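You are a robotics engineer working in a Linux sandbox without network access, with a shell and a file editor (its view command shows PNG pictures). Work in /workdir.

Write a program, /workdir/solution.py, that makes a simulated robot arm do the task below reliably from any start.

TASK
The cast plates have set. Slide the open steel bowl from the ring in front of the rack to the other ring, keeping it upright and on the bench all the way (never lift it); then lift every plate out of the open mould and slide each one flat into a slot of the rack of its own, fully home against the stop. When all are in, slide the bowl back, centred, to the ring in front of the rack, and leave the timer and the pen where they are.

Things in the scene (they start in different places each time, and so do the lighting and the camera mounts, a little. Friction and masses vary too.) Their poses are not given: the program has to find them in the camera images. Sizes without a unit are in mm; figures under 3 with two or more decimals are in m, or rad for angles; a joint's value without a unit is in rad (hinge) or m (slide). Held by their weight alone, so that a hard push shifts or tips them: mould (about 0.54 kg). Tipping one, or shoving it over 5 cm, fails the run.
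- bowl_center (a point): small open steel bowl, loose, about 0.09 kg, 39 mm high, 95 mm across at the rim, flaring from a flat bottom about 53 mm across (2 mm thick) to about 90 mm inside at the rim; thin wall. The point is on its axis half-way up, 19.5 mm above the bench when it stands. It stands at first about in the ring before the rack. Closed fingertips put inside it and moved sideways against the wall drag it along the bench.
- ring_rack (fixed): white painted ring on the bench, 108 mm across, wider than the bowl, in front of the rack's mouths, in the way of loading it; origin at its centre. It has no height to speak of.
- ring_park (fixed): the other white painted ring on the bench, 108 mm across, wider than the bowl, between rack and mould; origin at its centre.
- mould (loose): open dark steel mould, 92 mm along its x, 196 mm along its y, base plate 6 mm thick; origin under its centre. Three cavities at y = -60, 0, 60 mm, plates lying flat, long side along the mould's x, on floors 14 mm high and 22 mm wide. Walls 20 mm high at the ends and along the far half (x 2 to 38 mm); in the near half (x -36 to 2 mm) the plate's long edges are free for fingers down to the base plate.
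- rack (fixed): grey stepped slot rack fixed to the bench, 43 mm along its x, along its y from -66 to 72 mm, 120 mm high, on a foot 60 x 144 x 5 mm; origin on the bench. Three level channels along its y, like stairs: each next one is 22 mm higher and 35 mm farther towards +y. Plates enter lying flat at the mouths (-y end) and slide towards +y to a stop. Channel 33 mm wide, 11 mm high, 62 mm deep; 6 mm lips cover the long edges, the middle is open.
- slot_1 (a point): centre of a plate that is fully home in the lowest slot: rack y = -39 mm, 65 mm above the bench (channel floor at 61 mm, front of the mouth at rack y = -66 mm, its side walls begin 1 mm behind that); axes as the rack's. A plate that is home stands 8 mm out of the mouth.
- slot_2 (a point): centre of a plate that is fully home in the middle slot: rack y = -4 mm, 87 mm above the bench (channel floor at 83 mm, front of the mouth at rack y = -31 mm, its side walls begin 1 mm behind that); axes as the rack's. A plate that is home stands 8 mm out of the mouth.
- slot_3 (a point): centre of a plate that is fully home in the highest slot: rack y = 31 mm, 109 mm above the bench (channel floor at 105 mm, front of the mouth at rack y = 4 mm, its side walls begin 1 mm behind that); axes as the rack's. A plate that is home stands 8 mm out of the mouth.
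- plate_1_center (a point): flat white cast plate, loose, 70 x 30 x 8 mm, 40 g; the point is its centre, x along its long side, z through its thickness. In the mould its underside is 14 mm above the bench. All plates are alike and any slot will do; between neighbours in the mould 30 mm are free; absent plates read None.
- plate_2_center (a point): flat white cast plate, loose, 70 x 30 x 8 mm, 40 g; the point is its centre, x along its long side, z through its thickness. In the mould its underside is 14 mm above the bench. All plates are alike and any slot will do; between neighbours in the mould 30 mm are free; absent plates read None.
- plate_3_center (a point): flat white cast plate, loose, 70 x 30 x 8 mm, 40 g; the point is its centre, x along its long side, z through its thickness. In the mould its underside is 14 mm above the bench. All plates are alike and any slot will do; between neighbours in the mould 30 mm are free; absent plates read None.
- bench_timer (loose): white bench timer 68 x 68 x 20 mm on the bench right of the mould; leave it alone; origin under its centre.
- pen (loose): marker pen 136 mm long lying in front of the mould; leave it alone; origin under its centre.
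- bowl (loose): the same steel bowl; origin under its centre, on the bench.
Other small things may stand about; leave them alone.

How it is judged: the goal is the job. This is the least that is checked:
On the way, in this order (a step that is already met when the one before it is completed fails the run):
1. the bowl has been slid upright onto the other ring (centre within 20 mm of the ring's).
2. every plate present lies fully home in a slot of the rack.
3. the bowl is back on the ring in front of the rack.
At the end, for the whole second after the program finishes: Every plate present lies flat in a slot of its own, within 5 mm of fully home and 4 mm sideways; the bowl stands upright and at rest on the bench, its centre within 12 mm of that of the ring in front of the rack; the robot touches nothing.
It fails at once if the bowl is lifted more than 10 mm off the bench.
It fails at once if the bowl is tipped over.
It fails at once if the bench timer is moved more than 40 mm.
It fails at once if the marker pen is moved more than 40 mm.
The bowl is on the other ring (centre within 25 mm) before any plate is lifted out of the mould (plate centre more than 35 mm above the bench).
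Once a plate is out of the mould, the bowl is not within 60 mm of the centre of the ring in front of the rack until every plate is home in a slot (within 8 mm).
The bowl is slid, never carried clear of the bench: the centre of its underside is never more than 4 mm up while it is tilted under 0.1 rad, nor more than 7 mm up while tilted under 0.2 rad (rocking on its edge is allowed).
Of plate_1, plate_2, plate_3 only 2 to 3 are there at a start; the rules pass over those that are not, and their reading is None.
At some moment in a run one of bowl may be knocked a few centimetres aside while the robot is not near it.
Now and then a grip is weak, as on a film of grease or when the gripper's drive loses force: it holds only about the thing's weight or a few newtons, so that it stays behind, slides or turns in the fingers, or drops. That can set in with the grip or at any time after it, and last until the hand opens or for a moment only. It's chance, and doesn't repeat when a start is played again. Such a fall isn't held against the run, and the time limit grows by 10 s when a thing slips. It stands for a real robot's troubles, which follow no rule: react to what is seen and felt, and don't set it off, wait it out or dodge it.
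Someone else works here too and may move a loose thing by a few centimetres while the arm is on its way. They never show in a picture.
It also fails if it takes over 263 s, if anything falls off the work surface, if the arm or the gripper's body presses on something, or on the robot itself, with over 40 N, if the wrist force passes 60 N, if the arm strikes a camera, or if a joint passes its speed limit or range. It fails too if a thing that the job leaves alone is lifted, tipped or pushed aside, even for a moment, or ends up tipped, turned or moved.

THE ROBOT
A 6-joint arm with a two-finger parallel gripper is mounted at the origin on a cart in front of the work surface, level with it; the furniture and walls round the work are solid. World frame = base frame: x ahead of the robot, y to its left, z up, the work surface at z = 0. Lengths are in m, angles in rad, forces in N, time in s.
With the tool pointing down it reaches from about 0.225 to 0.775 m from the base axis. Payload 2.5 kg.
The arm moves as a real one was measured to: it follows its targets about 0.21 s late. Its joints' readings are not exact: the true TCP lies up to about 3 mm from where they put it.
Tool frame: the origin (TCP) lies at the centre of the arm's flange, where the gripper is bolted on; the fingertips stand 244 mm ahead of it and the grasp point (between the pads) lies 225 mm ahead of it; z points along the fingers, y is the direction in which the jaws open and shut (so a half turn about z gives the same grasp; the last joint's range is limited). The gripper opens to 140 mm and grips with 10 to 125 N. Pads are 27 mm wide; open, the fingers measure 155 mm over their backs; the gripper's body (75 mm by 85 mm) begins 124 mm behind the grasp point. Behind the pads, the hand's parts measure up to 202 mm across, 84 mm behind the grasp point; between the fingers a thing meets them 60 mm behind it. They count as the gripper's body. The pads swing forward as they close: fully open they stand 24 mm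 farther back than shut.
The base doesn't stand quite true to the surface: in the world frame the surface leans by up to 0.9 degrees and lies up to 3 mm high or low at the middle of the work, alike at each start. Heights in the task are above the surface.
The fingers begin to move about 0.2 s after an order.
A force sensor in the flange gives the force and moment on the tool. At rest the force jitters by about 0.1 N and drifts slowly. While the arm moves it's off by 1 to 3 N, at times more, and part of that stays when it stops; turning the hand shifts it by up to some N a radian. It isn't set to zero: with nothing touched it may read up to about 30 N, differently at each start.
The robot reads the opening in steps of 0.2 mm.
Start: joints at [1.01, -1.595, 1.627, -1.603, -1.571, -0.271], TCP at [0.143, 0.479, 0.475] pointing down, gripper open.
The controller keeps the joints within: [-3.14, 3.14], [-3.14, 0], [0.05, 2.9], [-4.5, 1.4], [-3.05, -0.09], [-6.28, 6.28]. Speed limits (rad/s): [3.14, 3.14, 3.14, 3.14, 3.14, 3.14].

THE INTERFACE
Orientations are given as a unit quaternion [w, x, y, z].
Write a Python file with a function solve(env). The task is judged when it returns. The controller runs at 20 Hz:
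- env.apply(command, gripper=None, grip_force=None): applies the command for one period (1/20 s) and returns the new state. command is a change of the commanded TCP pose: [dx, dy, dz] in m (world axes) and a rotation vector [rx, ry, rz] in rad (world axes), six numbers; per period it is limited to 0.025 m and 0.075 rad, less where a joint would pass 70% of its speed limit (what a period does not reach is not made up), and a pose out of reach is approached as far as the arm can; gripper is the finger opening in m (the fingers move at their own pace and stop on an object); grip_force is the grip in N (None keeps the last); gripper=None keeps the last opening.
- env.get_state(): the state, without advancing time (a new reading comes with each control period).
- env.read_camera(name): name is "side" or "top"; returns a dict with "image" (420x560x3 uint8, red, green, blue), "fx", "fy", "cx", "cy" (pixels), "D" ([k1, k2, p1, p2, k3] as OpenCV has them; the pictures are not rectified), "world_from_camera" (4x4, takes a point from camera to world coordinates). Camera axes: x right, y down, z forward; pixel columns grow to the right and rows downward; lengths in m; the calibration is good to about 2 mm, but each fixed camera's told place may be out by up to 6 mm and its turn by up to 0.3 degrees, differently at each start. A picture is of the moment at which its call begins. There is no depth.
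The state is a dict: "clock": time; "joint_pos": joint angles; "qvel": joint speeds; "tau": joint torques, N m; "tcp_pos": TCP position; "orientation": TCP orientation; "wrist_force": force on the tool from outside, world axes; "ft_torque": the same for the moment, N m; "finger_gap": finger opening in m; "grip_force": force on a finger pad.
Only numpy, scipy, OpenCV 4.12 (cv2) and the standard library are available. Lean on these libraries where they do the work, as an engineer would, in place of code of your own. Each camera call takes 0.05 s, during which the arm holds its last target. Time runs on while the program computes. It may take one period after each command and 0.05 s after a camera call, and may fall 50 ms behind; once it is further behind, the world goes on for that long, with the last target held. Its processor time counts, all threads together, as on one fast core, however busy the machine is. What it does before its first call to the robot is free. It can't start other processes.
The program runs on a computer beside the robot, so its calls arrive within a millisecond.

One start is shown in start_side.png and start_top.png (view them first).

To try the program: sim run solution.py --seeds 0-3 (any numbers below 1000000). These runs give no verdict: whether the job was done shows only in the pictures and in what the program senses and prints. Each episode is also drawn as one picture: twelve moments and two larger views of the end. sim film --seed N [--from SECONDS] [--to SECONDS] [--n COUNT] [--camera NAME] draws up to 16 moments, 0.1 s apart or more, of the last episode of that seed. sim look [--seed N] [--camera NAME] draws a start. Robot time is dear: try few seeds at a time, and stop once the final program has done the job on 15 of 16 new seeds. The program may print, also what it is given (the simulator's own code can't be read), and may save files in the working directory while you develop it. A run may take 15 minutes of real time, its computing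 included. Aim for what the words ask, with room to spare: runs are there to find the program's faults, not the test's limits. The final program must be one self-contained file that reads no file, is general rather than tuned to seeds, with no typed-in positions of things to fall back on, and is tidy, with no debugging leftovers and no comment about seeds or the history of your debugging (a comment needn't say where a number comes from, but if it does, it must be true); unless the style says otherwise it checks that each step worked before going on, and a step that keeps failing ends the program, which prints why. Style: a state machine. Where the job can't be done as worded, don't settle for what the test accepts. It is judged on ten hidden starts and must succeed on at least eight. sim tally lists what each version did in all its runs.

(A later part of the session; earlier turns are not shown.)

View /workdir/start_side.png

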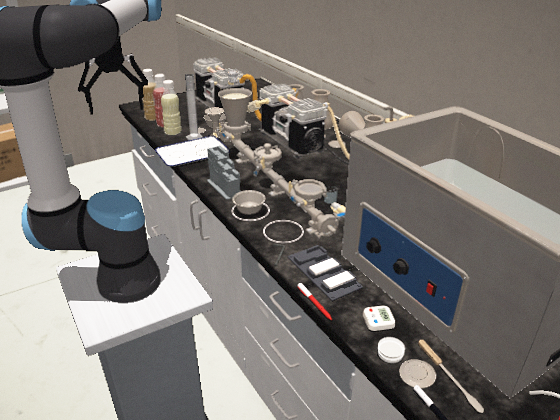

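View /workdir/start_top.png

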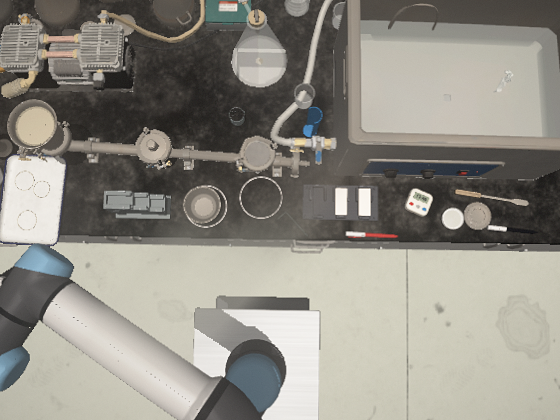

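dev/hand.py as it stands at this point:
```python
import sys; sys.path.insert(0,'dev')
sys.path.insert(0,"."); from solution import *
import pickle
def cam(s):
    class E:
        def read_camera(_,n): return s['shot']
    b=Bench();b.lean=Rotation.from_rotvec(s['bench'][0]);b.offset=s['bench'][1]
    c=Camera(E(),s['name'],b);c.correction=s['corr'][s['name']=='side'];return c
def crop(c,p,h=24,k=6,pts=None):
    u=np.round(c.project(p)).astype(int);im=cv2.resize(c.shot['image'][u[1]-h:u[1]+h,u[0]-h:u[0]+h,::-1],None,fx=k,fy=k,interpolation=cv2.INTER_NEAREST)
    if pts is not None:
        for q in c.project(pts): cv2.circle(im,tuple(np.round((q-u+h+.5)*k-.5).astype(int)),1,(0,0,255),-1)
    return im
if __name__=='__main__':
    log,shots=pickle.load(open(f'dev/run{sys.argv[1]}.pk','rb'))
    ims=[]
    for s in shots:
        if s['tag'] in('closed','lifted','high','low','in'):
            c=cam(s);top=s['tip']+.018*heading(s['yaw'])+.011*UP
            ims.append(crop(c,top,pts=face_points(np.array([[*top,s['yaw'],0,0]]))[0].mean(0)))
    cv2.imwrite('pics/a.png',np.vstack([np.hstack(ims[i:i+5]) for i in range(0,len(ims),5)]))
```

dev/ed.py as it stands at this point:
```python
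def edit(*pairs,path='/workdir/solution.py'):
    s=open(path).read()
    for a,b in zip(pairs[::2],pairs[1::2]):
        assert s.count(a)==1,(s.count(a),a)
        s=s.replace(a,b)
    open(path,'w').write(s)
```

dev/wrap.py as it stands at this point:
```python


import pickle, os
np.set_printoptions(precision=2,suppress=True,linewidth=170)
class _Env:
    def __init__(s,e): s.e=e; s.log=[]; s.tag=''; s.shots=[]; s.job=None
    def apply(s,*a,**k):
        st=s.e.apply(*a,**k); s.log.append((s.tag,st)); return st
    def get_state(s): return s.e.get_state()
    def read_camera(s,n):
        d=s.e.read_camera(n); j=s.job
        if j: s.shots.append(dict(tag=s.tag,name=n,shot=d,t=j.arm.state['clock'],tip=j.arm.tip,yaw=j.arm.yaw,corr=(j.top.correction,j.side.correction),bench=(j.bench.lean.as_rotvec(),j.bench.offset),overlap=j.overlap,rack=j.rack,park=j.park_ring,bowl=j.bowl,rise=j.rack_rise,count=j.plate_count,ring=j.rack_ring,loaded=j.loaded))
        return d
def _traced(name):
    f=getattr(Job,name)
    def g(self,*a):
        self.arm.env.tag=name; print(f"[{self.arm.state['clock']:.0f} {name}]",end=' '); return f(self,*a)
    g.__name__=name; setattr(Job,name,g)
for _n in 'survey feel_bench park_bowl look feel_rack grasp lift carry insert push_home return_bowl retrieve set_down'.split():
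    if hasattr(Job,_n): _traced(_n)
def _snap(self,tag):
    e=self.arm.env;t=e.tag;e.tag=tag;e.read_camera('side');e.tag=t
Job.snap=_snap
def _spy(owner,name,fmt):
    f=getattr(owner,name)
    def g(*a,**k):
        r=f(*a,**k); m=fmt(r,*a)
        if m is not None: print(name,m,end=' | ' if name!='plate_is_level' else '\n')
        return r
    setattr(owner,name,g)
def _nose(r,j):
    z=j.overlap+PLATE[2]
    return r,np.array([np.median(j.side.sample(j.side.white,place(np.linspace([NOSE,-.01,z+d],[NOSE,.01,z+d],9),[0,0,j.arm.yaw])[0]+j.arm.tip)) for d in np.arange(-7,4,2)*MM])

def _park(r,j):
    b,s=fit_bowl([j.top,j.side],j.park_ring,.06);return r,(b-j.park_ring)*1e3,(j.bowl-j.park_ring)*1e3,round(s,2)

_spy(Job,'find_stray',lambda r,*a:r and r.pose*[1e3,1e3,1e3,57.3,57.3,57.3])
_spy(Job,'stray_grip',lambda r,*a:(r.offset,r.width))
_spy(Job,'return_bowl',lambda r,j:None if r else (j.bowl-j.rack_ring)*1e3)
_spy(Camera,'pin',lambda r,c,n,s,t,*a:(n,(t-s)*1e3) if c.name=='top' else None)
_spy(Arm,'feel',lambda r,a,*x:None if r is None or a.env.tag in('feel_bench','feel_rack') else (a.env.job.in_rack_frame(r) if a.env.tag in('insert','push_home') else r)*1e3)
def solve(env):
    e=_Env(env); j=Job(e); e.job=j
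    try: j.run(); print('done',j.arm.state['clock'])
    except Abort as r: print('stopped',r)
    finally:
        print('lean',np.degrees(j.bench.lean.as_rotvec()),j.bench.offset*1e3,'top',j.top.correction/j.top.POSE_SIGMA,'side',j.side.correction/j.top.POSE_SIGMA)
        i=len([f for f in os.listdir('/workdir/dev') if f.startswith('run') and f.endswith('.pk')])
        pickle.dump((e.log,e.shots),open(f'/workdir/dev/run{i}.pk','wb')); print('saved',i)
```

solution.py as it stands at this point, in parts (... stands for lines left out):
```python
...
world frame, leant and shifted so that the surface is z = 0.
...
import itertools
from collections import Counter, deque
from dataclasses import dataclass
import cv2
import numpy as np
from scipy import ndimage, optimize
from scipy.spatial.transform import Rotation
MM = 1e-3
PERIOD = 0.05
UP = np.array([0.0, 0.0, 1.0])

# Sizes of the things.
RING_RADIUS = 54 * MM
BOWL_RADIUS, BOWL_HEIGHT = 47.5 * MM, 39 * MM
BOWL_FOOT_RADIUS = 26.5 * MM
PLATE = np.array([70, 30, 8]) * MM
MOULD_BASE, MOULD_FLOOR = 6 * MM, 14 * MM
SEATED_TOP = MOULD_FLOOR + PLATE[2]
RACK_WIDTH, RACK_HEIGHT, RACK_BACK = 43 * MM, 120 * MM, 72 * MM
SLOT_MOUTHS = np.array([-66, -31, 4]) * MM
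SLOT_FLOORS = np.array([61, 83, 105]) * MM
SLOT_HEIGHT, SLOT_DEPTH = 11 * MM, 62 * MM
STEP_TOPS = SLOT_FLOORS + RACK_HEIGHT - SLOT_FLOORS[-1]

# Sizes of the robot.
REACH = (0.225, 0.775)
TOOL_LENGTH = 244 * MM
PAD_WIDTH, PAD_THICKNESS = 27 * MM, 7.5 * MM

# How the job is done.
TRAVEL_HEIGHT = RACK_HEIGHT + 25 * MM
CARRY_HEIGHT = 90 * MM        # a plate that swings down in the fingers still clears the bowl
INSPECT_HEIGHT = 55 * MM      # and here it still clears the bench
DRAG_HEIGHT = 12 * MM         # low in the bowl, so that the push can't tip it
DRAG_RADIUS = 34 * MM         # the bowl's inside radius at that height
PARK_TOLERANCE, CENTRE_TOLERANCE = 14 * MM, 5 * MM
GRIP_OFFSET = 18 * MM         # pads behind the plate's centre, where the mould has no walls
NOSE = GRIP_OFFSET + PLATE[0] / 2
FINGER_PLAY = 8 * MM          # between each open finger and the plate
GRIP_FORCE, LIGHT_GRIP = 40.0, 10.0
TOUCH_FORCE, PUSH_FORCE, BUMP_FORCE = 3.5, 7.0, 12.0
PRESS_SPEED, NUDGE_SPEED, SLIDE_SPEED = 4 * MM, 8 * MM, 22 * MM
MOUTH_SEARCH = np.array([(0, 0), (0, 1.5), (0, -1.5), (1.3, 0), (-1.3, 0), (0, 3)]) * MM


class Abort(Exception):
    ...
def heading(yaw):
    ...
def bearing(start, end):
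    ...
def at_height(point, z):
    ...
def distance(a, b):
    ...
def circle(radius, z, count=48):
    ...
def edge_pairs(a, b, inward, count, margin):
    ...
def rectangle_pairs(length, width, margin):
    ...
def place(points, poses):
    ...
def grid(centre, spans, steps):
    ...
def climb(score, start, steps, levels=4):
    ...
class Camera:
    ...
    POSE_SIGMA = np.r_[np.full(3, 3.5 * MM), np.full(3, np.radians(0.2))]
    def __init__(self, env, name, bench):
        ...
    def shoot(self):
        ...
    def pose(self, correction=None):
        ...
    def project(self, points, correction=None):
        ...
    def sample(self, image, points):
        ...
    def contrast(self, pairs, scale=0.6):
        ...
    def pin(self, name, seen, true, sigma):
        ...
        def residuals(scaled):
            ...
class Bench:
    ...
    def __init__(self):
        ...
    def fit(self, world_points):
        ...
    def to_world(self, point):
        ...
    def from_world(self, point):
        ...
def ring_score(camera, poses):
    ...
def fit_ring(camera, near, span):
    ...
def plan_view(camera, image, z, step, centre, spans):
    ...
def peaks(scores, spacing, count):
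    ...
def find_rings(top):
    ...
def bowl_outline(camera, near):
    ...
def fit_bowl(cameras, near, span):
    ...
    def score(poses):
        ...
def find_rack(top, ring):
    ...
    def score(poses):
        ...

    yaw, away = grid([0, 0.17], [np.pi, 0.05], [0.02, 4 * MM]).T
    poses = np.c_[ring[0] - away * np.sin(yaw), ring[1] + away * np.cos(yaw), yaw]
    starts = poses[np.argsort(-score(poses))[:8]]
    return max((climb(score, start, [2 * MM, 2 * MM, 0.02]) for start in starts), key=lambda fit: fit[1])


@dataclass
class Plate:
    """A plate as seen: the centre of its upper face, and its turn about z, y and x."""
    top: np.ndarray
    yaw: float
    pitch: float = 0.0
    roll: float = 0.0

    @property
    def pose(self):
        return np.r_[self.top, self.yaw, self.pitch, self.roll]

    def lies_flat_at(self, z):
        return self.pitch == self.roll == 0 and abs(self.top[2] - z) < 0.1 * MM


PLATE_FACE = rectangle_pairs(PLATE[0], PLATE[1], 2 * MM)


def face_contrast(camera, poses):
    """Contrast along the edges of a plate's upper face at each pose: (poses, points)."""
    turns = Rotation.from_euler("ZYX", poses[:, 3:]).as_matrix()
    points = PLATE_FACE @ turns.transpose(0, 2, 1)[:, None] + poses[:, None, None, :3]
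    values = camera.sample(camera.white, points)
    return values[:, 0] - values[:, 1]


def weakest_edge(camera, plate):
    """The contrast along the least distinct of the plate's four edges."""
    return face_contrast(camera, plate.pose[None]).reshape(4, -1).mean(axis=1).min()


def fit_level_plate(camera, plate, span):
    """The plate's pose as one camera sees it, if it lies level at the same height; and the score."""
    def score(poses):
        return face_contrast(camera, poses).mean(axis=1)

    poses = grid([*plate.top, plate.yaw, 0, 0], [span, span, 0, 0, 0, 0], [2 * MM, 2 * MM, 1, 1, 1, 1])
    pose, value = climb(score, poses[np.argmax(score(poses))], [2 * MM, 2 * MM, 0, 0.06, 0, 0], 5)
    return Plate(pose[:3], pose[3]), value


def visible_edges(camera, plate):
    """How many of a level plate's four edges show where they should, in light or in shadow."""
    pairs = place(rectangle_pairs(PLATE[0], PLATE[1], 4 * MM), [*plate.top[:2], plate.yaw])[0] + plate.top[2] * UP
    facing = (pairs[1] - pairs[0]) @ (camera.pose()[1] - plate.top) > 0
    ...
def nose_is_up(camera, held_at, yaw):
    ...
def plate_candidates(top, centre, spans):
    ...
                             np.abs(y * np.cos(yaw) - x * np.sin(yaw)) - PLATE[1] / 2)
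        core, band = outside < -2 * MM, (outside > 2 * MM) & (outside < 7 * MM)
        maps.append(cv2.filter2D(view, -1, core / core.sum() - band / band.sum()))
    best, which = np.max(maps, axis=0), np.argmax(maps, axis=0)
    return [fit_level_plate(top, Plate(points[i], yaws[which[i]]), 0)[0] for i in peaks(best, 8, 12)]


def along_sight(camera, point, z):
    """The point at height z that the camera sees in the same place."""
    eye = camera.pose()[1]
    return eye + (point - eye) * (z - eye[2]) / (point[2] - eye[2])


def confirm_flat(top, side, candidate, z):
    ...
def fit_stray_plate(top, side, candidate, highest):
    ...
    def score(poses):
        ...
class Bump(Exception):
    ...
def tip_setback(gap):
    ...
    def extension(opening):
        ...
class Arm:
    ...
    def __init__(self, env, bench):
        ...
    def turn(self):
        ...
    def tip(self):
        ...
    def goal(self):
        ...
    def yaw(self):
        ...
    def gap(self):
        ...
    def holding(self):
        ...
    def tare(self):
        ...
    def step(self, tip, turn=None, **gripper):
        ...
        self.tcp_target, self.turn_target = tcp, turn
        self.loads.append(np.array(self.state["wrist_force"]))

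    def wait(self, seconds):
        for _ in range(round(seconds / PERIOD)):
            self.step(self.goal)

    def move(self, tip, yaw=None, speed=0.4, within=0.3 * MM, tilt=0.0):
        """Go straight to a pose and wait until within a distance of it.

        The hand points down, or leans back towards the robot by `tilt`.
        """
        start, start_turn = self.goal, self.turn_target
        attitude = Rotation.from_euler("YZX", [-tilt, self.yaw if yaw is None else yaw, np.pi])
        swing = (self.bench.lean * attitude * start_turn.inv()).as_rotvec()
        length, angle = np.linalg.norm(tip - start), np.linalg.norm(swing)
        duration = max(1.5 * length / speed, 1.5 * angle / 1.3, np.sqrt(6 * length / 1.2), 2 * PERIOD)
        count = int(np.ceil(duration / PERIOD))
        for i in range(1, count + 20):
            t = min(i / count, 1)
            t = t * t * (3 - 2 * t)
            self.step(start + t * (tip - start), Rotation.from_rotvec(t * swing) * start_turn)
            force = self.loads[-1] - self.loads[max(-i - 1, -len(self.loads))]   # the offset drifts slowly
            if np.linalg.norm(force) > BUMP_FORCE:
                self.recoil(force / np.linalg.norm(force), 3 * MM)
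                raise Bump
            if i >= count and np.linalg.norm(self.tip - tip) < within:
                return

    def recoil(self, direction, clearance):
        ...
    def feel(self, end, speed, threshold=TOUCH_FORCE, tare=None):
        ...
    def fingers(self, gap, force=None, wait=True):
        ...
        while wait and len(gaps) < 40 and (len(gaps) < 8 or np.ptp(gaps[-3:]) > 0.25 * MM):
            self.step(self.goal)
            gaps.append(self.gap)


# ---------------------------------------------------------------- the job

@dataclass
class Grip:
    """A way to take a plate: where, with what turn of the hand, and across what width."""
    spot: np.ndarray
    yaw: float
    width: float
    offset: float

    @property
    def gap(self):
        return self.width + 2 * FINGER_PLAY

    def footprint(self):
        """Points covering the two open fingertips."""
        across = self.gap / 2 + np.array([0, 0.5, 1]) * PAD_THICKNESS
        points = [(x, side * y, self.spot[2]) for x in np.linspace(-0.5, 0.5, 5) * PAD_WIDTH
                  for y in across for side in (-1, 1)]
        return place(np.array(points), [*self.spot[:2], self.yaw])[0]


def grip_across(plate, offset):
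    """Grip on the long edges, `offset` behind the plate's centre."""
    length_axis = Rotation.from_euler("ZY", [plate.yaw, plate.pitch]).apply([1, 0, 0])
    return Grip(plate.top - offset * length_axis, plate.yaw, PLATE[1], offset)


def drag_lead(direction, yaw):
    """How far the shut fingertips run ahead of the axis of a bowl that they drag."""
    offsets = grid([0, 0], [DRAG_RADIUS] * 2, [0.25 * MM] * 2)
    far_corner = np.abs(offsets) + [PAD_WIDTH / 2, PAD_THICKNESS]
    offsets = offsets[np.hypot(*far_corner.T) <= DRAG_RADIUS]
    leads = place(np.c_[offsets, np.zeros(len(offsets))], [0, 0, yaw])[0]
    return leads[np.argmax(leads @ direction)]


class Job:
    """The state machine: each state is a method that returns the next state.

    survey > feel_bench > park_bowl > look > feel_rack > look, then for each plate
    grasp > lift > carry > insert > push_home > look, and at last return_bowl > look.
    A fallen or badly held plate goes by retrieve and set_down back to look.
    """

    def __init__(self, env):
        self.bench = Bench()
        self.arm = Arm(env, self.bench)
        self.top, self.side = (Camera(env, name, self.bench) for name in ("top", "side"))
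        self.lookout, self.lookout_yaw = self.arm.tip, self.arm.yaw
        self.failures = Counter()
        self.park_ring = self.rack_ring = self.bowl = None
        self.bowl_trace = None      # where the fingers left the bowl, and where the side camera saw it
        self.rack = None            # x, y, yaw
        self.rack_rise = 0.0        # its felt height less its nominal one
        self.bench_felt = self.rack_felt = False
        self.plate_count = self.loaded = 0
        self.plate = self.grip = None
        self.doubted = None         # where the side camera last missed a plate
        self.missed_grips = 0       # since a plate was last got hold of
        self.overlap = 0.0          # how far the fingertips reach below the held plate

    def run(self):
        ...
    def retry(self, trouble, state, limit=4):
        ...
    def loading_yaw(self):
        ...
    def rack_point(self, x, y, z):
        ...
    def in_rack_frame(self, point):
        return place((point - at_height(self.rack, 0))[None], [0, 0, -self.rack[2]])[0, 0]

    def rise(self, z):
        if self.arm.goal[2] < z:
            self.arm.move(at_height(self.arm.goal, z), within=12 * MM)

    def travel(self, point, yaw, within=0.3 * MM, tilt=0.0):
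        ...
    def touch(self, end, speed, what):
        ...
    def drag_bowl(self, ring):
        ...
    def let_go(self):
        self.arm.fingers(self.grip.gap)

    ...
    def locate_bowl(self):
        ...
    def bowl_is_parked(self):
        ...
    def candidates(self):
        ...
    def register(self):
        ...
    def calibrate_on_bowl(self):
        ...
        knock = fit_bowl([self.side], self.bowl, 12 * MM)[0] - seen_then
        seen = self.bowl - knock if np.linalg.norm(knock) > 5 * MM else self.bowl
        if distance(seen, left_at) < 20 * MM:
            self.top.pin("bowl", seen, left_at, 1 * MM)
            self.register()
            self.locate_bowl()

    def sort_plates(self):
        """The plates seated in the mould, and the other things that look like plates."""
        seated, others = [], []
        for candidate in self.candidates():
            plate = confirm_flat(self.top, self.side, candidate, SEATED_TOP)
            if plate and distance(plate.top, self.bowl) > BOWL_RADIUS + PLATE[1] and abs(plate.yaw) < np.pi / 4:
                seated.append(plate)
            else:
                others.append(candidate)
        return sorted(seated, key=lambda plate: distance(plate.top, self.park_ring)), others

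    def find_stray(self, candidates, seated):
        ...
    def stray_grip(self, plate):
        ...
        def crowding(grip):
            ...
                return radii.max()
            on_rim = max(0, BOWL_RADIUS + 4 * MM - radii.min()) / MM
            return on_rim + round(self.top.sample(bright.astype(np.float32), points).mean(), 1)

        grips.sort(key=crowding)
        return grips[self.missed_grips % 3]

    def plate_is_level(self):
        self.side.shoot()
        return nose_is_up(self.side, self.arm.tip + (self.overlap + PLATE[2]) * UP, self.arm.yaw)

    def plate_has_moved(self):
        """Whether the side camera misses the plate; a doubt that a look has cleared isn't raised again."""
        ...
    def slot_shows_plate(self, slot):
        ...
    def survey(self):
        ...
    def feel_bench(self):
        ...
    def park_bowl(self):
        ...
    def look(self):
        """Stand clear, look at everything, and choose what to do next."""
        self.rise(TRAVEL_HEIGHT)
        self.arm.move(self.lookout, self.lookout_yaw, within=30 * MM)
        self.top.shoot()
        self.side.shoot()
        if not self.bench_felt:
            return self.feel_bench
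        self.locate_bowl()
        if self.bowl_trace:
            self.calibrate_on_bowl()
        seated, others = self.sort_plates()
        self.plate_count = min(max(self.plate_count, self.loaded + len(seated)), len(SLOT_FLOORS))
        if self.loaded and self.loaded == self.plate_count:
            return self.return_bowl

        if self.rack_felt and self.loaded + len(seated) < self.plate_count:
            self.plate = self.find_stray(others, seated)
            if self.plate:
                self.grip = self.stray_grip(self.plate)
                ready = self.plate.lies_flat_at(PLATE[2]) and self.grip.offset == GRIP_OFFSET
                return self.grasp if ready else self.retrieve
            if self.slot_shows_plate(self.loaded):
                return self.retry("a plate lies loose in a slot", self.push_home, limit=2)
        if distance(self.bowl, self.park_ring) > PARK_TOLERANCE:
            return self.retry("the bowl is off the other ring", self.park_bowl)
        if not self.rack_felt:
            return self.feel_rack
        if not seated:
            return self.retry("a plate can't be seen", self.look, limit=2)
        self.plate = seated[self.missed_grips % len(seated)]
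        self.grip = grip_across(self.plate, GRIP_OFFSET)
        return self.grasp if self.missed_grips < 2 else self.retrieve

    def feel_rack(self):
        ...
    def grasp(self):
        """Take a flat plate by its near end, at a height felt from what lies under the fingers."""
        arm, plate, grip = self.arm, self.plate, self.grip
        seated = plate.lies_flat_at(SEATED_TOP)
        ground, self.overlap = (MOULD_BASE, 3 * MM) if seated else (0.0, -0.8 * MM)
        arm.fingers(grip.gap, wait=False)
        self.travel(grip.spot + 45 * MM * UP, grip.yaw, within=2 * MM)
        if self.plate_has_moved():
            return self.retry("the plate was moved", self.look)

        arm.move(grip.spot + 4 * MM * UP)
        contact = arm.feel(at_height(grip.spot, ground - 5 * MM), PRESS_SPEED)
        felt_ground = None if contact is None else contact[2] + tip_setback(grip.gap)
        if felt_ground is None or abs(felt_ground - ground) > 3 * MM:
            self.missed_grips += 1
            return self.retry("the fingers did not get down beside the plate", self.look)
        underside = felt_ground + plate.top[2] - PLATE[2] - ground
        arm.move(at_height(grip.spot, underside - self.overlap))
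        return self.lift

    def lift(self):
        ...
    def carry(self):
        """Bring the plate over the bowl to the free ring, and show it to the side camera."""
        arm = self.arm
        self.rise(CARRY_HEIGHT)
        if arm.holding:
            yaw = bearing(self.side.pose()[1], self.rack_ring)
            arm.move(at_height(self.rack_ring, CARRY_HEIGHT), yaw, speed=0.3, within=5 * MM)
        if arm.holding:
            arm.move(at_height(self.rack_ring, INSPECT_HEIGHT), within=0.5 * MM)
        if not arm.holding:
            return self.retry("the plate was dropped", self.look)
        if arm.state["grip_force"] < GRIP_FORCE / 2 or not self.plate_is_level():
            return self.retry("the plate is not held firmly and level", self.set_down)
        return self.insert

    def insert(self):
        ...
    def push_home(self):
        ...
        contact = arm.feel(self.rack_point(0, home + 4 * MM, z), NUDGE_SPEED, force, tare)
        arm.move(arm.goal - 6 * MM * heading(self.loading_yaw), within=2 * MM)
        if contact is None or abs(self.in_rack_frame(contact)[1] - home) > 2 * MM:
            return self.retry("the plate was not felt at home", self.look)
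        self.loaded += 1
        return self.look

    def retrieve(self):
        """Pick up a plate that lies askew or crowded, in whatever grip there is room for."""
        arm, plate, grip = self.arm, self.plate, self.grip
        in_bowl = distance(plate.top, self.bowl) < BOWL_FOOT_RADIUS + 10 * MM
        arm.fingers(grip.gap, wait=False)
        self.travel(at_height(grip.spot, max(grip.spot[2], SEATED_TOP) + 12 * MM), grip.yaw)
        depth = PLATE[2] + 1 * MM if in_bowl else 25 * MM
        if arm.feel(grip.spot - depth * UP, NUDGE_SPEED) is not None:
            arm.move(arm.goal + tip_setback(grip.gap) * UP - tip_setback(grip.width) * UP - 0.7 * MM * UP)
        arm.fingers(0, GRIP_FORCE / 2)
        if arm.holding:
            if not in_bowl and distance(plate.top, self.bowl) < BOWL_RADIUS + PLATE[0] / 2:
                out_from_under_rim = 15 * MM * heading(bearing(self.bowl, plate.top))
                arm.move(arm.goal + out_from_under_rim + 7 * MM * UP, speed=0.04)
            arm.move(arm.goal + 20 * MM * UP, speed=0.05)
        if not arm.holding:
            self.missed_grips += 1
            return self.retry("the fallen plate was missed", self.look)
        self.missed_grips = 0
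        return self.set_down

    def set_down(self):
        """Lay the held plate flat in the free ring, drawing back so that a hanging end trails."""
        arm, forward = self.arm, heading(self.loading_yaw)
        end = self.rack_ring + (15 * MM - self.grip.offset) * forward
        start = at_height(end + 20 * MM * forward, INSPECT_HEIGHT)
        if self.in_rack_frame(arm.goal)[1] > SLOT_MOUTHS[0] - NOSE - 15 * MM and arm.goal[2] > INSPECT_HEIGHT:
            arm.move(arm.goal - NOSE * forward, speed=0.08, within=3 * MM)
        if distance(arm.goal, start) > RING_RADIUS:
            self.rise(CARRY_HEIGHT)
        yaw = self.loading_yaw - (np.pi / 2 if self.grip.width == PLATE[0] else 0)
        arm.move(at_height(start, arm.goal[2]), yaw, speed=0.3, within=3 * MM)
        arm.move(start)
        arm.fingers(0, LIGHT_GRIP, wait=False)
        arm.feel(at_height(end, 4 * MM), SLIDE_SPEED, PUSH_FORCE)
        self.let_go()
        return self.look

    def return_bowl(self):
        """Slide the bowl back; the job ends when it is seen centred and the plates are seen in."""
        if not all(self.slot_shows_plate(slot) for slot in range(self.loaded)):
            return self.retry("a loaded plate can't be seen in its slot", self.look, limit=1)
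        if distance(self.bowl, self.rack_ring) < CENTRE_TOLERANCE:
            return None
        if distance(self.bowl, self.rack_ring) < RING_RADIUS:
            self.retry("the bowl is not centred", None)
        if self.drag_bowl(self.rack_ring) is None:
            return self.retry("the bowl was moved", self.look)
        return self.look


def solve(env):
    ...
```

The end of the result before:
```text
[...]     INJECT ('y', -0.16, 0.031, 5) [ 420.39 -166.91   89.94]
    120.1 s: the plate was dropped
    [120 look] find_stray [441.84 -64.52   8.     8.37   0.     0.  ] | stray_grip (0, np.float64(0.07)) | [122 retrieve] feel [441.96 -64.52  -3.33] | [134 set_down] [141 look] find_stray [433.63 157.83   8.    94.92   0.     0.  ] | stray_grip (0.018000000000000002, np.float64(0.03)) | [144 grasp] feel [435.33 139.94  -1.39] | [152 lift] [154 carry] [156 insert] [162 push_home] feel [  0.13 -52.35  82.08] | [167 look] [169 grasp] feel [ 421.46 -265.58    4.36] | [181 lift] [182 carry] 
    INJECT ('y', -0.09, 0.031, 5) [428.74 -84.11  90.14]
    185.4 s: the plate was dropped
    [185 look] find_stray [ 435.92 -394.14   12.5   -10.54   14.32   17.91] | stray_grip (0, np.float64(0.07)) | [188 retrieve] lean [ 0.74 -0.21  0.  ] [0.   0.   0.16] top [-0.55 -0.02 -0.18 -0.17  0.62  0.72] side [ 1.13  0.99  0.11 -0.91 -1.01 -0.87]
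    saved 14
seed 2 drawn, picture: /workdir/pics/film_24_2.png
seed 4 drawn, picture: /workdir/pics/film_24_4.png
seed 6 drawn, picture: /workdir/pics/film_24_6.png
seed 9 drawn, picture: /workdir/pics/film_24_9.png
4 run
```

```bash
cd /workdir; cat > dev/st.py <<'E'
import sys; sys.path.insert(0,'dev')
from hand import *
def pair(k,t):
    log,shots=pickle.load(open(f'dev/run{k}.pk','rb'))
    i=[i for i,s in enumerate(shots) if s['tag']=='look' and s['name']=='top' and s['t']>t][0]
    return shots,i
if __name__=='__main__':
    rows=[]
    for a in sys.argv[1:]:
        k,t,y=a.split(':');shots,i=pair(k,float(t));p=np.array([.43,float(y),.02])
        rows.append(np.hstack([crop(cam(shots[i]),p,h=44,k=4),crop(cam(shots[i+1]),p,h=44,k=4)]))
    if len(rows)%2: rows.append(rows[0]*0)
    cv2.imwrite('pics/a.png',np.vstack([np.hstack(rows[i:i+2]) for i in range(0,len(rows),2)]))
E
python3 dev/st.py 11:112:0 12:91:-0.05 13:106:-0.08 13:180:-0.25 13:214:-0.25 13:227:-0.25 14:120:-0.05 14:185:0
```

View /workdir/pics/a.png

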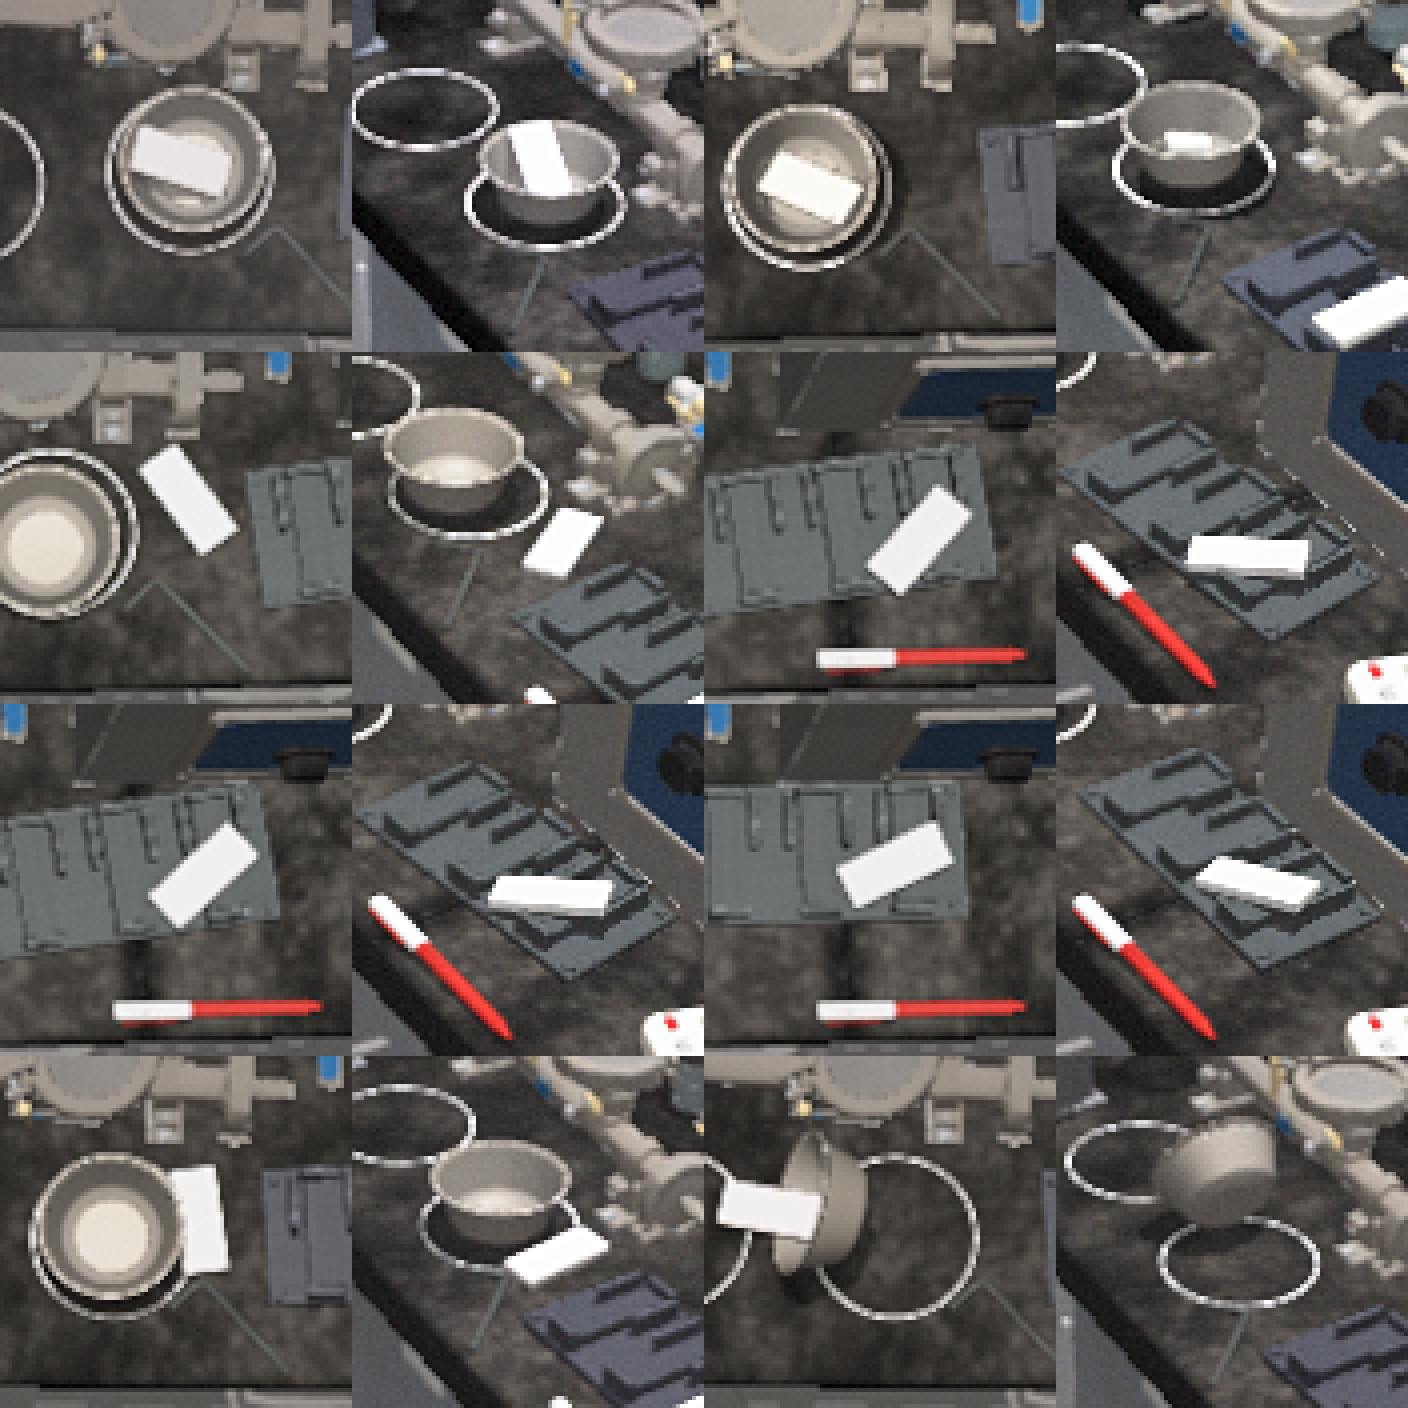

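```bash
cd /workdir; python3 - <<'E'
import sys; sys.path.insert(0,'dev')
from ed import edit
def between(a,b,new):
    s=open('solution.py').read(); i=s.index(a); j=s.index(b,i); open('solution.py','w').write(s[:i]+new+s[j:])

edit('''CARRY_HEIGHT = 90 * MM        # a plate that swings down in the fingers still clears the bowl
INSPECT_HEIGHT = 55 * MM      # and here it still clears the bench
''','''CARRY_HEIGHT = 56 * MM        # just over the bowl, so that a plate that falls lands softly
''',
'''MOULD_BASE, MOULD_FLOOR = 6 * MM, 14 * MM
''','''MOULD_SIZE, CAVITY_PITCH = np.array([92, 196]) * MM, 60 * MM
MOULD_BASE, MOULD_FLOOR, MOULD_WALL = 6 * MM, 14 * MM, 20 * MM
''',
'''SLOT_MOUTHS = np''','''RACK_FOOT = np.array([60, 144, 5]) * MM
SLOT_MOUTHS = np''',
'''FINGER_PLAY = 8 * MM          # between each open finger and the plate
''','''WIDE_PLAY, TIGHT_PLAY = 8 * MM, 5 * MM   # between each open finger and the plate
''',
'''def grid(''','''def relative(points, pose):
    """The x and y of points in the frame of a level pose (x, y, yaw)."""
    return place(points - at_height(pose, 0), [0, 0, -pose[2]])[0, :, :2].T


def grid(''',
'''        return place((point - at_height(self.rack, 0))[None], [0, 0, -self.rack[2]])[0, 0]''',
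'''        return at_height(relative(point[None], self.rack)[:, 0], point[2])''',
'''def along_sight(''','''def is_plain_white(top, plate):
    """Whether the oblong is evenly white all over and stands out, as only a plate does."""
    inside = grid([0, 0, plate.top[2]], [24 * MM, 9 * MM, 0], [3 * MM] * 3)
    values = top.sample(top.white, place(inside, [*plate.top[:2], plate.yaw]))
    return np.percentile(values, 5) > max(0.5, 0.8 * values.max()) and face_contrast(top, plate.pose[None]).mean() > 0.15


def find_mould(top, plate):
    """Pose of the mould round a seated plate: the one of three that shows bare steel throughout."""
    def colour(strip):
        points = np.linspace([-40 * MM, strip * CAVITY_PITCH, MOULD_BASE], [40 * MM, strip * CAVITY_PITCH, MOULD_BASE], 25)
        points = place(points, [*plate.top[:2], plate.yaw])[0]
        return np.stack([top.sample(top.shot["image"][..., i].astype(np.float32), points) for i in range(3)], axis=1)

    steel = np.median(np.r_[colour(-0.5), colour(0.5)], axis=0)
    shift = min((-1, 0, 1), key=lambda k: sum(np.abs(colour(k + end) - steel).mean() for end in (-1.5, 1.5)))
    return np.r_[(plate.top + shift * CAVITY_PITCH * heading(plate.yaw + np.pi / 2))[:2], plate.yaw]


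def mould_height(points, mould):
    """Height of the empty mould under each point."""
    x, y = relative(points, mould)
    across = np.abs(y - np.clip(np.round(y / CAVITY_PITCH), -1, 1) * CAVITY_PITCH)
    cavity = (np.abs(x) < 40 * MM) & (across < 20 * MM)
    wall = cavity & ((np.abs(x) > 35 * MM) | ((x > 1 * MM) & (across > 15 * MM)))
    base = (np.abs(x) < MOULD_SIZE[0] / 2 + MM) & (np.abs(y) < MOULD_SIZE[1] / 2 + MM)
    return np.select([wall, cavity & (across < 12 * MM), base], [MOULD_WALL, MOULD_FLOOR, MOULD_BASE])


def rack_height(points, rack):
    """Height of the rack under each point."""
    x, y = relative(points, rack)
    body = (np.abs(x) < RACK_WIDTH / 2 + MM) & (y > SLOT_MOUTHS[0] - MM) & (y < RACK_BACK + MM)
    foot = (np.abs(x) < RACK_FOOT[0] / 2 + MM) & (np.abs(y) < RACK_FOOT[1] / 2 + MM)
    return np.select([body, foot], [STEP_TOPS[np.searchsorted(SLOT_MOUTHS[1:] - MM, y)], RACK_FOOT[2]])


def along_sight(''')

between('@dataclass\nclass Grip','def drag_lead','''@dataclass
class Grip:
    """A way to take a plate: where, with what turn of the hand, and across what width."""
    spot: np.ndarray
    yaw: float
    width: float
    offset: float
    play: float = TIGHT_PLAY

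    @property
    def gap(self):
        return self.width + 2 * self.play

    @property
    def far_side(self):
        """The greatest x that the open hand reaches above this grip."""
        linkage = (64 * MM + 0.27 * self.gap, 20 * MM)
        body = (43 * MM, 38 * MM)
        return self.spot[0] + max(np.abs([np.sin(self.yaw), np.cos(self.yaw)]) @ np.transpose([linkage, body]))

    def sweep(self):
        """Points covering what the two fingertips pass over as they close."""
        points = [(x, side * y, self.spot[2]) for x in np.linspace(-0.5, 0.5, 12) * PAD_WIDTH for side in (-1, 1)
                  for y in np.linspace(self.width / 2 + MM, self.gap / 2 + PAD_THICKNESS, 6)]
        return place(np.array(points), [*self.spot[:2], self.yaw])[0]


def grip_across(plate, offset, play=TIGHT_PLAY):
    """Grip on the long edges, `offset` behind the plate's centre."""
    length_axis = Rotation.from_euler("ZY", [plate.yaw, plate.pitch]).apply([1, 0, 0])
    return Grip(plate.top - offset * length_axis, plate.yaw, PLATE[1], offset, play)


def grip_lengthwise(plate, shift):
    """Grip on the two ends, `shift` to one side of the plate's centre."""
    spot = plate.top + shift * heading(plate.yaw + np.pi / 2) - PLATE[0] / 2 * abs(np.sin(plate.pitch)) * UP
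    return Grip(spot, plate.yaw + (np.pi / 2 if plate.yaw < np.pi / 4 else -np.pi / 2), PLATE[0], 0.0)


''')
between('    def sort_plates','    def plate_is_level','''    def in_bowl(self, plate):
        return distance(plate.top, self.bowl) < BOWL_FOOT_RADIUS + 5 * MM

    def sort_plates(self):
        """The plates seated in the mould, and the other things that look like plates."""
        seated, others = [], []
        for candidate in self.candidates():
            plate = confirm_flat(self.top, self.side, candidate, SEATED_TOP)
            square = plate and (self.mould is None or abs(plate.yaw - self.mould[2]) < np.radians(14))
            if square and distance(plate.top, self.bowl) > BOWL_RADIUS:
                seated.append(plate)
            elif is_plain_white(self.top, candidate):
                others.append(candidate)
        return sorted(seated, key=lambda plate: distance(plate.top, self.park_ring)), others

    def find_stray(self, candidates, seated):
        """The likeliest fallen plate among the candidates, or None."""
        fits = []
        for candidate in candidates:
            if self.in_bowl(candidate):   # the side camera can't see in, but a plate rests there at much the same height
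                return Plate(along_sight(self.top, candidate.top, 28 * MM), candidate.yaw)
            flat = confirm_flat(self.top, self.side, candidate, PLATE[2])
            if flat:
                return flat
            near_rack = distance(candidate.top, self.rack) < RACK_FOOT[1]
            plate, score = fit_stray_plate(self.top, self.side, candidate,
                                           RACK_HEIGHT + 15 * MM if near_rack else BOWL_HEIGHT + 12 * MM)
            x, y, z = self.in_rack_frame(plate.top)
            in_slot = (self.loaded and abs(x) < 10 * MM and y > SLOT_MOUTHS[0]
                       and z < STEP_TOPS[self.loaded - 1] + 2 * MM)
            if y < RACK_BACK and not in_slot and all(distance(plate.top, other.top) > 10 * MM for other in seated):
                fits.append((plate, score))
        return max(fits, key=lambda fit: fit[1], default=(None, 0))[0]

    def ground_under(self, grip, seated):
        """Height of the highest known thing in the fingers' way."""
        points = grip.sweep()
        heights = [mould_height(points, self.mould), rack_height(points, self.rack),
                   BOWL_HEIGHT * (np.hypot(*(points - self.bowl)[:, :2].T) < BOWL_RADIUS + 3 * MM)]
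        for plate in seated:
            offsets = np.abs(relative(points, [*plate.top[:2], plate.yaw]))
            heights.append(SEATED_TOP * np.all(offsets.T < PLATE[:2] / 2 + MM, axis=1))
        return np.max(heights)

    def overreach(self, grip):
        """How far the upright hand would reach behind the rings, beside the mould, where the bath stands."""
        if abs(relative(grip.spot[None], self.mould)[1, 0]) > MOULD_SIZE[1] / 2 + 60 * MM and grip.spot[1] > self.mould[1]:
            return 0.0
        return max(0.0, grip.far_side - self.park_ring[0] - RING_RADIUS)

    def stray_grip(self, plate, seated):
        """The grip that gets best hold (the next best after a miss), and how low its fingers may go."""
        if self.in_bowl(plate):
            return grip_across(plate, 0.0), plate.top[2] - PLATE[2]
        grips = [grip_across(plate, offset * MM) for offset in (18, 0, 9, -9, -18, 24, -24, 30, -30)]
        grips += [grip_lengthwise(plate, shift * MM) for shift in (0, 10, -10)]
        bright = cv2.morphologyEx(self.top.shot["image"].max(axis=2), cv2.MORPH_OPEN, np.ones((3, 3))) > 150
        options = []
        for grip in grips:
            ground = self.ground_under(grip, seated)
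            hold = min(grip.spot[2] - ground, 7 * MM)
            clutter = round(self.top.sample(bright.astype(np.float32), grip.sweep()).mean() * 2) * 3 * MM
            if self.overreach(grip) < 25 * MM:
                options.append((round((hold - clutter - self.overreach(grip) / 8) / MM), grip, ground))
        options.sort(key=lambda option: -option[0])
        options = [option for option in options if option[0] >= 2]
        if not options:
            raise Abort("a plate has fallen where the fingers can't get at it")
        return options[self.missed_grips % len(options)][1:]

''')
between('''        if self.rack_felt and self.loaded + len(seated) <''','''            if self.slot_shows_plate(self.loaded)''','''        if self.mould is not None and self.loaded + len(seated) < self.plate_count:
            self.plate = self.find_stray(others, seated)
            if self.plate:
                self.grip, self.ground = self.stray_grip(self.plate, seated)
                ready = (self.plate.lies_flat_at(PLATE[2]) and self.ground == 0
                         and self.grip.offset == GRIP_OFFSET and not self.overreach(self.grip))
                return self.grasp if ready else self.retrieve
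''')
edit('''        self.grip = grip_across(self.plate, GRIP_OFFSET)
        return self.grasp if self.missed_grips < 2 else self.retrieve
''','''        if self.missed_grips >= 2:
            self.grip, self.ground = self.stray_grip(self.plate, [p for p in seated if p is not self.plate])
            return self.retrieve
        self.mould = find_mould(self.top, self.plate)
        self.grip = grip_across(self.plate, GRIP_OFFSET, WIDE_PLAY)
        return self.grasp
''',
'''        self.plate = self.grip = None
''','''        self.mould = None           # x, y, yaw
        self.plate = self.grip = None
        self.ground = 0.0           # height of what lies under the fingers at a fallen plate
''',
'''        contact = arm.feel(at_height(grip.spot, ground - 5 * MM), PRESS_SPEED)
''','''        contact = arm.feel(at_height(grip.spot, ground + 2 * MM), NUDGE_SPEED)
        if contact is None:
            contact = arm.feel(at_height(grip.spot, ground - 5 * MM), PRESS_SPEED)
''',
'''        self.rise(CARRY_HEIGHT)
        if arm.holding:
            yaw = bearing(self.side.pose()[1], self.rack_ring)
            arm.move(at_height(self.rack_ring, CARRY_HEIGHT), yaw, speed=0.3, within=5 * MM)
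        if arm.holding:
            arm.move(at_height(self.rack_ring, INSPECT_HEIGHT), within=0.5 * MM)
''','''        arm.move(at_height(arm.goal, CARRY_HEIGHT), within=4 * MM)
        if arm.holding:
            yaw = bearing(self.side.pose()[1], self.rack_ring)
            arm.move(at_height(self.rack_ring, CARRY_HEIGHT), yaw, speed=0.22, within=0.5 * MM)
''',
'''        self.arm.fingers(self.grip.gap)''','''        self.arm.fingers(self.grip.width + 2 * WIDE_PLAY)''')
between('    def retrieve','    def return_bowl','''    def retrieve(self):
        """Pick up a plate that lies askew or crowded, in whatever grip there is room for."""
        arm, plate, grip = self.arm, self.plate, self.grip
        arm.fingers(grip.gap, wait=False)
        self.travel(at_height(grip.spot, max(grip.spot[2], self.ground) + 10 * MM), grip.yaw,
                    tilt=self.overreach(grip) / 0.1)
        lowest = max(grip.spot[2] - 15 * MM, self.ground + 0.8 * MM - tip_setback(grip.width))
        if arm.feel(at_height(grip.spot, lowest), NUDGE_SPEED) is not None:
            arm.glide(arm.goal + (tip_setback(grip.gap) - tip_setback(grip.width) - 0.7 * MM) * UP, 0.01)
        arm.fingers(0, GRIP_FORCE / 2)
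        if arm.holding and arm.gap < grip.width + 3 * MM:
            if not self.in_bowl(plate) and distance(plate.top, self.bowl) < BOWL_RADIUS + PLATE[0] / 2:
                out_from_under_rim = 15 * MM * heading(bearing(self.bowl, plate.top))
                arm.glide(arm.goal + out_from_under_rim + 7 * MM * UP, 0.04)
            arm.glide(arm.goal + 20 * MM * UP, 0.05)
            if arm.holding:
                self.missed_grips = 0
                return self.set_down
        arm.fingers(grip.gap)
        self.missed_grips += 1
        return self.retry("the fallen plate was missed", self.look)

    def set_down(self):
        """Lay the held plate flat in the free ring, drawing back so that a hanging end trails."""
        arm, forward = self.arm, heading(self.loading_yaw)
        end = self.rack_ring + (15 * MM - self.grip.offset) * forward
        start = at_height(end + 20 * MM * forward, CARRY_HEIGHT)
        if self.in_rack_frame(arm.goal)[1] > SLOT_MOUTHS[0] - NOSE - 15 * MM and arm.goal[2] > CARRY_HEIGHT:
            arm.glide(arm.goal - NOSE * forward, 0.08)
        if distance(arm.goal, start) > RING_RADIUS:
            self.rise(CARRY_HEIGHT + 15 * MM)
        arm.move(at_height(start, max(arm.goal[2], CARRY_HEIGHT)), speed=0.25, within=10 * MM)
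        arm.move(start, self.loading_yaw - (np.pi / 2 if self.grip.width == PLATE[0] else 0))
        arm.fingers(0, LIGHT_GRIP, wait=False)
        arm.feel(at_height(end, 4 * MM), SLIDE_SPEED, PUSH_FORCE)
        self.let_go()
        return self.look

''')
between('    def move(self','        length, angle =','''    def move(self, tip, yaw=None, speed=0.4, within=0.3 * MM, tilt=0.0):
        """Go to a pose with the hand pointing down, or leaning back towards the robot by `tilt`."""
        attitude = Rotation.from_euler("YZX", [-tilt, self.yaw if yaw is None else yaw, np.pi])
        self.glide(tip, speed, within, self.bench.lean * attitude)

    def glide(self, tip, speed=0.4, within=1 * MM, turn=None):
        """Go straight to a point and wait until within a distance of it; raises Bump on contact."""
        start, start_turn = self.goal, self.turn_target
        swing = np.zeros(3) if turn is None else (turn * start_turn.inv()).as_rotvec()
''')
edit('''self.arm.move(at_height(self.arm.goal, z), within=12 * MM)''','''self.arm.glide(at_height(self.arm.goal, z), within=12 * MM)''')
edit("lambda r,*a:(r.offset,r.width)","lambda r,*a:(round(r[0].offset*1e3),round(r[0].width*1e3),round(r[1]*1e3),round(a[0].overreach(r[0])*1e3))",path='dev/wrap.py')
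E
cat > dev/t4.py <<'E'
import sys,time; sys.path.insert(0,'dev')
from hand import *
np.set_printoptions(precision=0,suppress=True,linewidth=170)
for k in sys.argv[1:]:
    log,shots=pickle.load(open(f'dev/run{k}.pk','rb'))
    j=Job.__new__(Job); j.mould=None;j.missed_grips=0
    for i,s in enumerate(shots):
        if not(s['tag']=='look' and s['name']=='top' and s['rack'] is not None):continue
        j.top,j.side=cam(s),cam(shots[i+1]);j.park_ring,j.rack_ring,j.rack,j.rack_rise,j.loaded=s['park'],s['ring'],s['rack'],s['rise'],s['loaded']
        try: j.locate_bowl()
        except Abort: print('nobowl');continue
        seated,others=j.sort_plates();m=f"{k} t={s['t']:.0f} loaded {j.loaded} seated {len(seated)} others {[o.top[:2]*1e3 for o in others]}"
        if j.mould is not None:
            p=j.find_stray(others,seated)
            if p:
                m+=f' STRAY {p.pose*[1e3,1e3,1e3,57,57,57]}'
                try: g,z=j.stray_grip(p,seated);m+=f' grip {g.offset*1e3:.0f} {g.width*1e3:.0f} top {g.spot[2]*1e3:.0f} ground {z*1e3:.0f} over {j.overreach(g)*1e3:.0f}'
                except Abort as e: m+=str(e)
        if seated: j.mould=find_mould(j.top,seated[0]);m+=f' mould {j.mould*[1e3,1e3,57]}'
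        print(m.replace('array',''))
E
python3 dev/t4.py 2 3 6 9 11 12 13 14
```

```text
2 t=47 loaded 0 seated 2 others [] mould [ 430. -196.    2.]
2 t=58 loaded 0 seated 2 others [] mould [ 430. -196.    2.]
2 t=87 loaded 1 seated 1 others [] mould [ 430. -196.    3.]
2 t=117 loaded 2 seated 0 others [([412., 361.])] STRAY [394. 329. 141.  87.  16. -21.] grip -30 30 top 133 ground 120 over 0
2 t=130 loaded 2 seated 0 others [([412., 361.])] STRAY [394. 329. 141.  88.  16. -21.] grip -30 30 top 133 ground 120 over 0
3 t=48 loaded 0 seated 2 others [] mould [ 420. -223.   -0.]
3 t=59 loaded 0 seated 2 others [] mould [ 420. -223.   -0.]
3 t=89 loaded 1 seated 1 others [] mould [ 419. -222.   -1.]
3 t=119 loaded 2 seated 0 others []
3 t=132 loaded 2 seated 0 others []
6 t=54 loaded 0 seated 2 others [] mould [ 427. -218.    5.]
6 t=62 loaded 0 seated 2 others [] mould [ 427. -218.    5.]
6 t=91 loaded 1 seated 1 others [] mould [ 426. -218.    4.]
6 t=99 loaded 1 seated 1 others [] mould [ 426. -218.    4.]
6 t=129 loaded 2 seated 0 others []
6 t=143 loaded 2 seated 0 others []
9 t=48 loaded 0 seated 2 others [] mould [ 433. -225.    2.]
9 t=59 loaded 0 seated 2 others [] mould [ 433. -225.    2.]
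9 t=88 loaded 1 seated 1 others [] mould [ 432. -225.    1.]
9 t=118 loaded 2 seated 0 others []
9 t=131 loaded 2 seated 0 others []
11 t=54 loaded 0 seated 2 others [([420., 368.])] mould [ 432. -206.   -3.]
11 t=72 loaded 0 seated 1 others [([428., 123.]), ([420., 368.])] STRAY [430. 124.   8.  23.   0.   0.] grip 18 30 top 8 ground 0 over 0 mould [ 432. -206.   -3.]
11 t=97 loaded 1 seated 1 others [([420., 368.])] STRAY [400. 333. 133.  91.  -4. -41.] grip -18 30 top 134 ground 120 over 0 mould [ 432. -206.   -3.]
11 t=115 loaded 1 seated 0 others [([439.,  -6.]), ([420., 368.])] STRAY [438.  -7.  28.  73.   0.   0.] grip 0 30 top 28 ground 20 over 0
11 t=132 loaded 1 seated 0 others [([429., 160.]), ([420., 368.])] STRAY [432. 162.   8.  91.   0.   0.] grip 18 30 top 8 ground 0 over 0
11 t=157 loaded 2 seated 0 others [([420., 368.])] STRAY [400. 334. 133.  91.  -3. -41.] grip -18 30 top 134 ground 120 over 0
12 t=47 loaded 0 seated 3 others [] mould [ 423. -214.    3.]
12 t=58 loaded 0 seated 3 others [] mould [ 423. -214.    3.]
12 t=77 loaded 0 seated 3 others [] mould [ 423. -214.    3.]
12 t=94 loaded 0 seated 2 others [([423.,  -7.])] STRAY [422.  -8.  28.  63.   0.   0.] grip 0 30 top 28 ground 20 over 0 mould [ 423. -214.    3.]
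12 t=102 loaded 0 seated 2 others [([423.,  -7.])] STRAY [422.  -8.  28.  63.   0.   0.] grip 0 30 top 28 ground 20 over 0 mould [ 423. -214.    3.]
12 t=110 loaded 0 seated 2 others [([423.,  -7.])] STRAY [422.  -8.  28.  63.   0.   0.] grip 0 30 top 28 ground 20 over 0 mould [ 423. -214.    3.]
12 t=118 loaded 0 seated 2 others [([423.,  -7.])] STRAY [422.  -8.  28.  63.   0.   0.] grip 0 30 top 28 ground 20 over 0 mould [ 423. -214.    3.]
13 t=48 loaded 0 seated 3 others [] mould [ 435. -227.    6.]
13 t=66 loaded 0 seated 2 others [([423., 166.])] STRAY [425. 168.   8.  46.   0.   0.] grip 18 30 top 8 ground 0 over 0 mould [ 435. -226.    6.]
13 t=90 loaded 1 seated 2 others [] mould [ 435. -226.    6.]
13 t=108 loaded 1 seated 1 others [([450., -87.])] STRAY [452. -88.   8.  34.   0.   0.] grip 9 30 top 8 ground 0 over 15 mould [ 435. -226.    6.]
13 t=119 loaded 1 seated 1 others [([450., -87.])] STRAY [452. -88.   8.  34.   0.   0.] grip 9 30 top 8 ground 0 over 15 mould [ 435. -226.    6.]
13 t=139 loaded 1 seated 1 others [([419., 164.])] STRAY [421. 166.   8.  85.   0.   0.] grip 18 30 top 8 ground 0 over 0 mould [ 435. -226.    6.]
13 t=164 loaded 2 seated 1 others [] mould [ 434. -226.    6.]
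13 t=183 loaded 2 seated 0 others [([ 423., -273.])] STRAY [ 423. -274.   19.  -44.   -7.    6.]a plate has fallen where the fingers can't get at it
13 t=194 loaded 2 seated 0 others [([ 423., -273.])] STRAY [ 423. -274.   19.  -44.   -7.    6.]a plate has fallen where the fingers can't get at it
13 t=206 loaded 2 seated 0 others [([ 423., -273.])] STRAY [ 423. -273.   21.  -44.   -7.   -4.] grip -18 30 top 23 ground 20 over 14
13 t=218 loaded 2 seated 0 others [([ 434., -266.])] STRAY [ 434. -266.   19.  -49.  -10.    4.]a plate has fallen where the fingers can't get at it
13 t=231 loaded 2 seated 0 others [([ 441., -258.])] STRAY [ 441. -258.   19.  113.    9.   -6.]a plate has fallen where the fingers can't get at it
14 t=47 loaded 0 seated 3 others [] mould [ 436. -205.    3.]
14 t=58 loaded 0 seated 3 others [([426., 363.])] STRAY [428. 368.   4.  94.   1.  13.] grip -18 30 top 4 ground 0 over 0 mould [ 436. -205.    3.]
14 t=76 loaded 0 seated 3 others [] mould [ 437. -206.    4.]
14 t=105 loaded 1 seated 2 others [([426., 363.])] STRAY [428. 368.   4.  95.   1.  13.] grip -24 30 top 3 ground 0 over 0 mould [ 436. -205.    3.]
14 t=122 loaded 1 seated 1 others [([439., -64.]), ([426., 363.])] STRAY [442. -65.   8.   8.   0.   0.]a plate has fallen where the fingers can't get at it mould [ 436. -205.    3.]
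14 t=144 loaded 1 seated 1 others [([431., 156.])] STRAY [434. 158.   8.  94.   0.   0.] grip 18 30 top 8 ground 0 over 0 mould [ 436. -205.    3.]
14 t=169 loaded 2 seated 1 others [([426., 363.])] STRAY [405. 330. 130.  92.  -3. -39.] grip 24 30 top 129 ground 120 over 0 mould [ 436. -205.    3.]
14 t=188 loaded 2 seated 0 others [([444.,  71.])] STRAY [443.  70.  28.  79.   0.   0.] grip 0 30 top 28 ground 20 over 0
```

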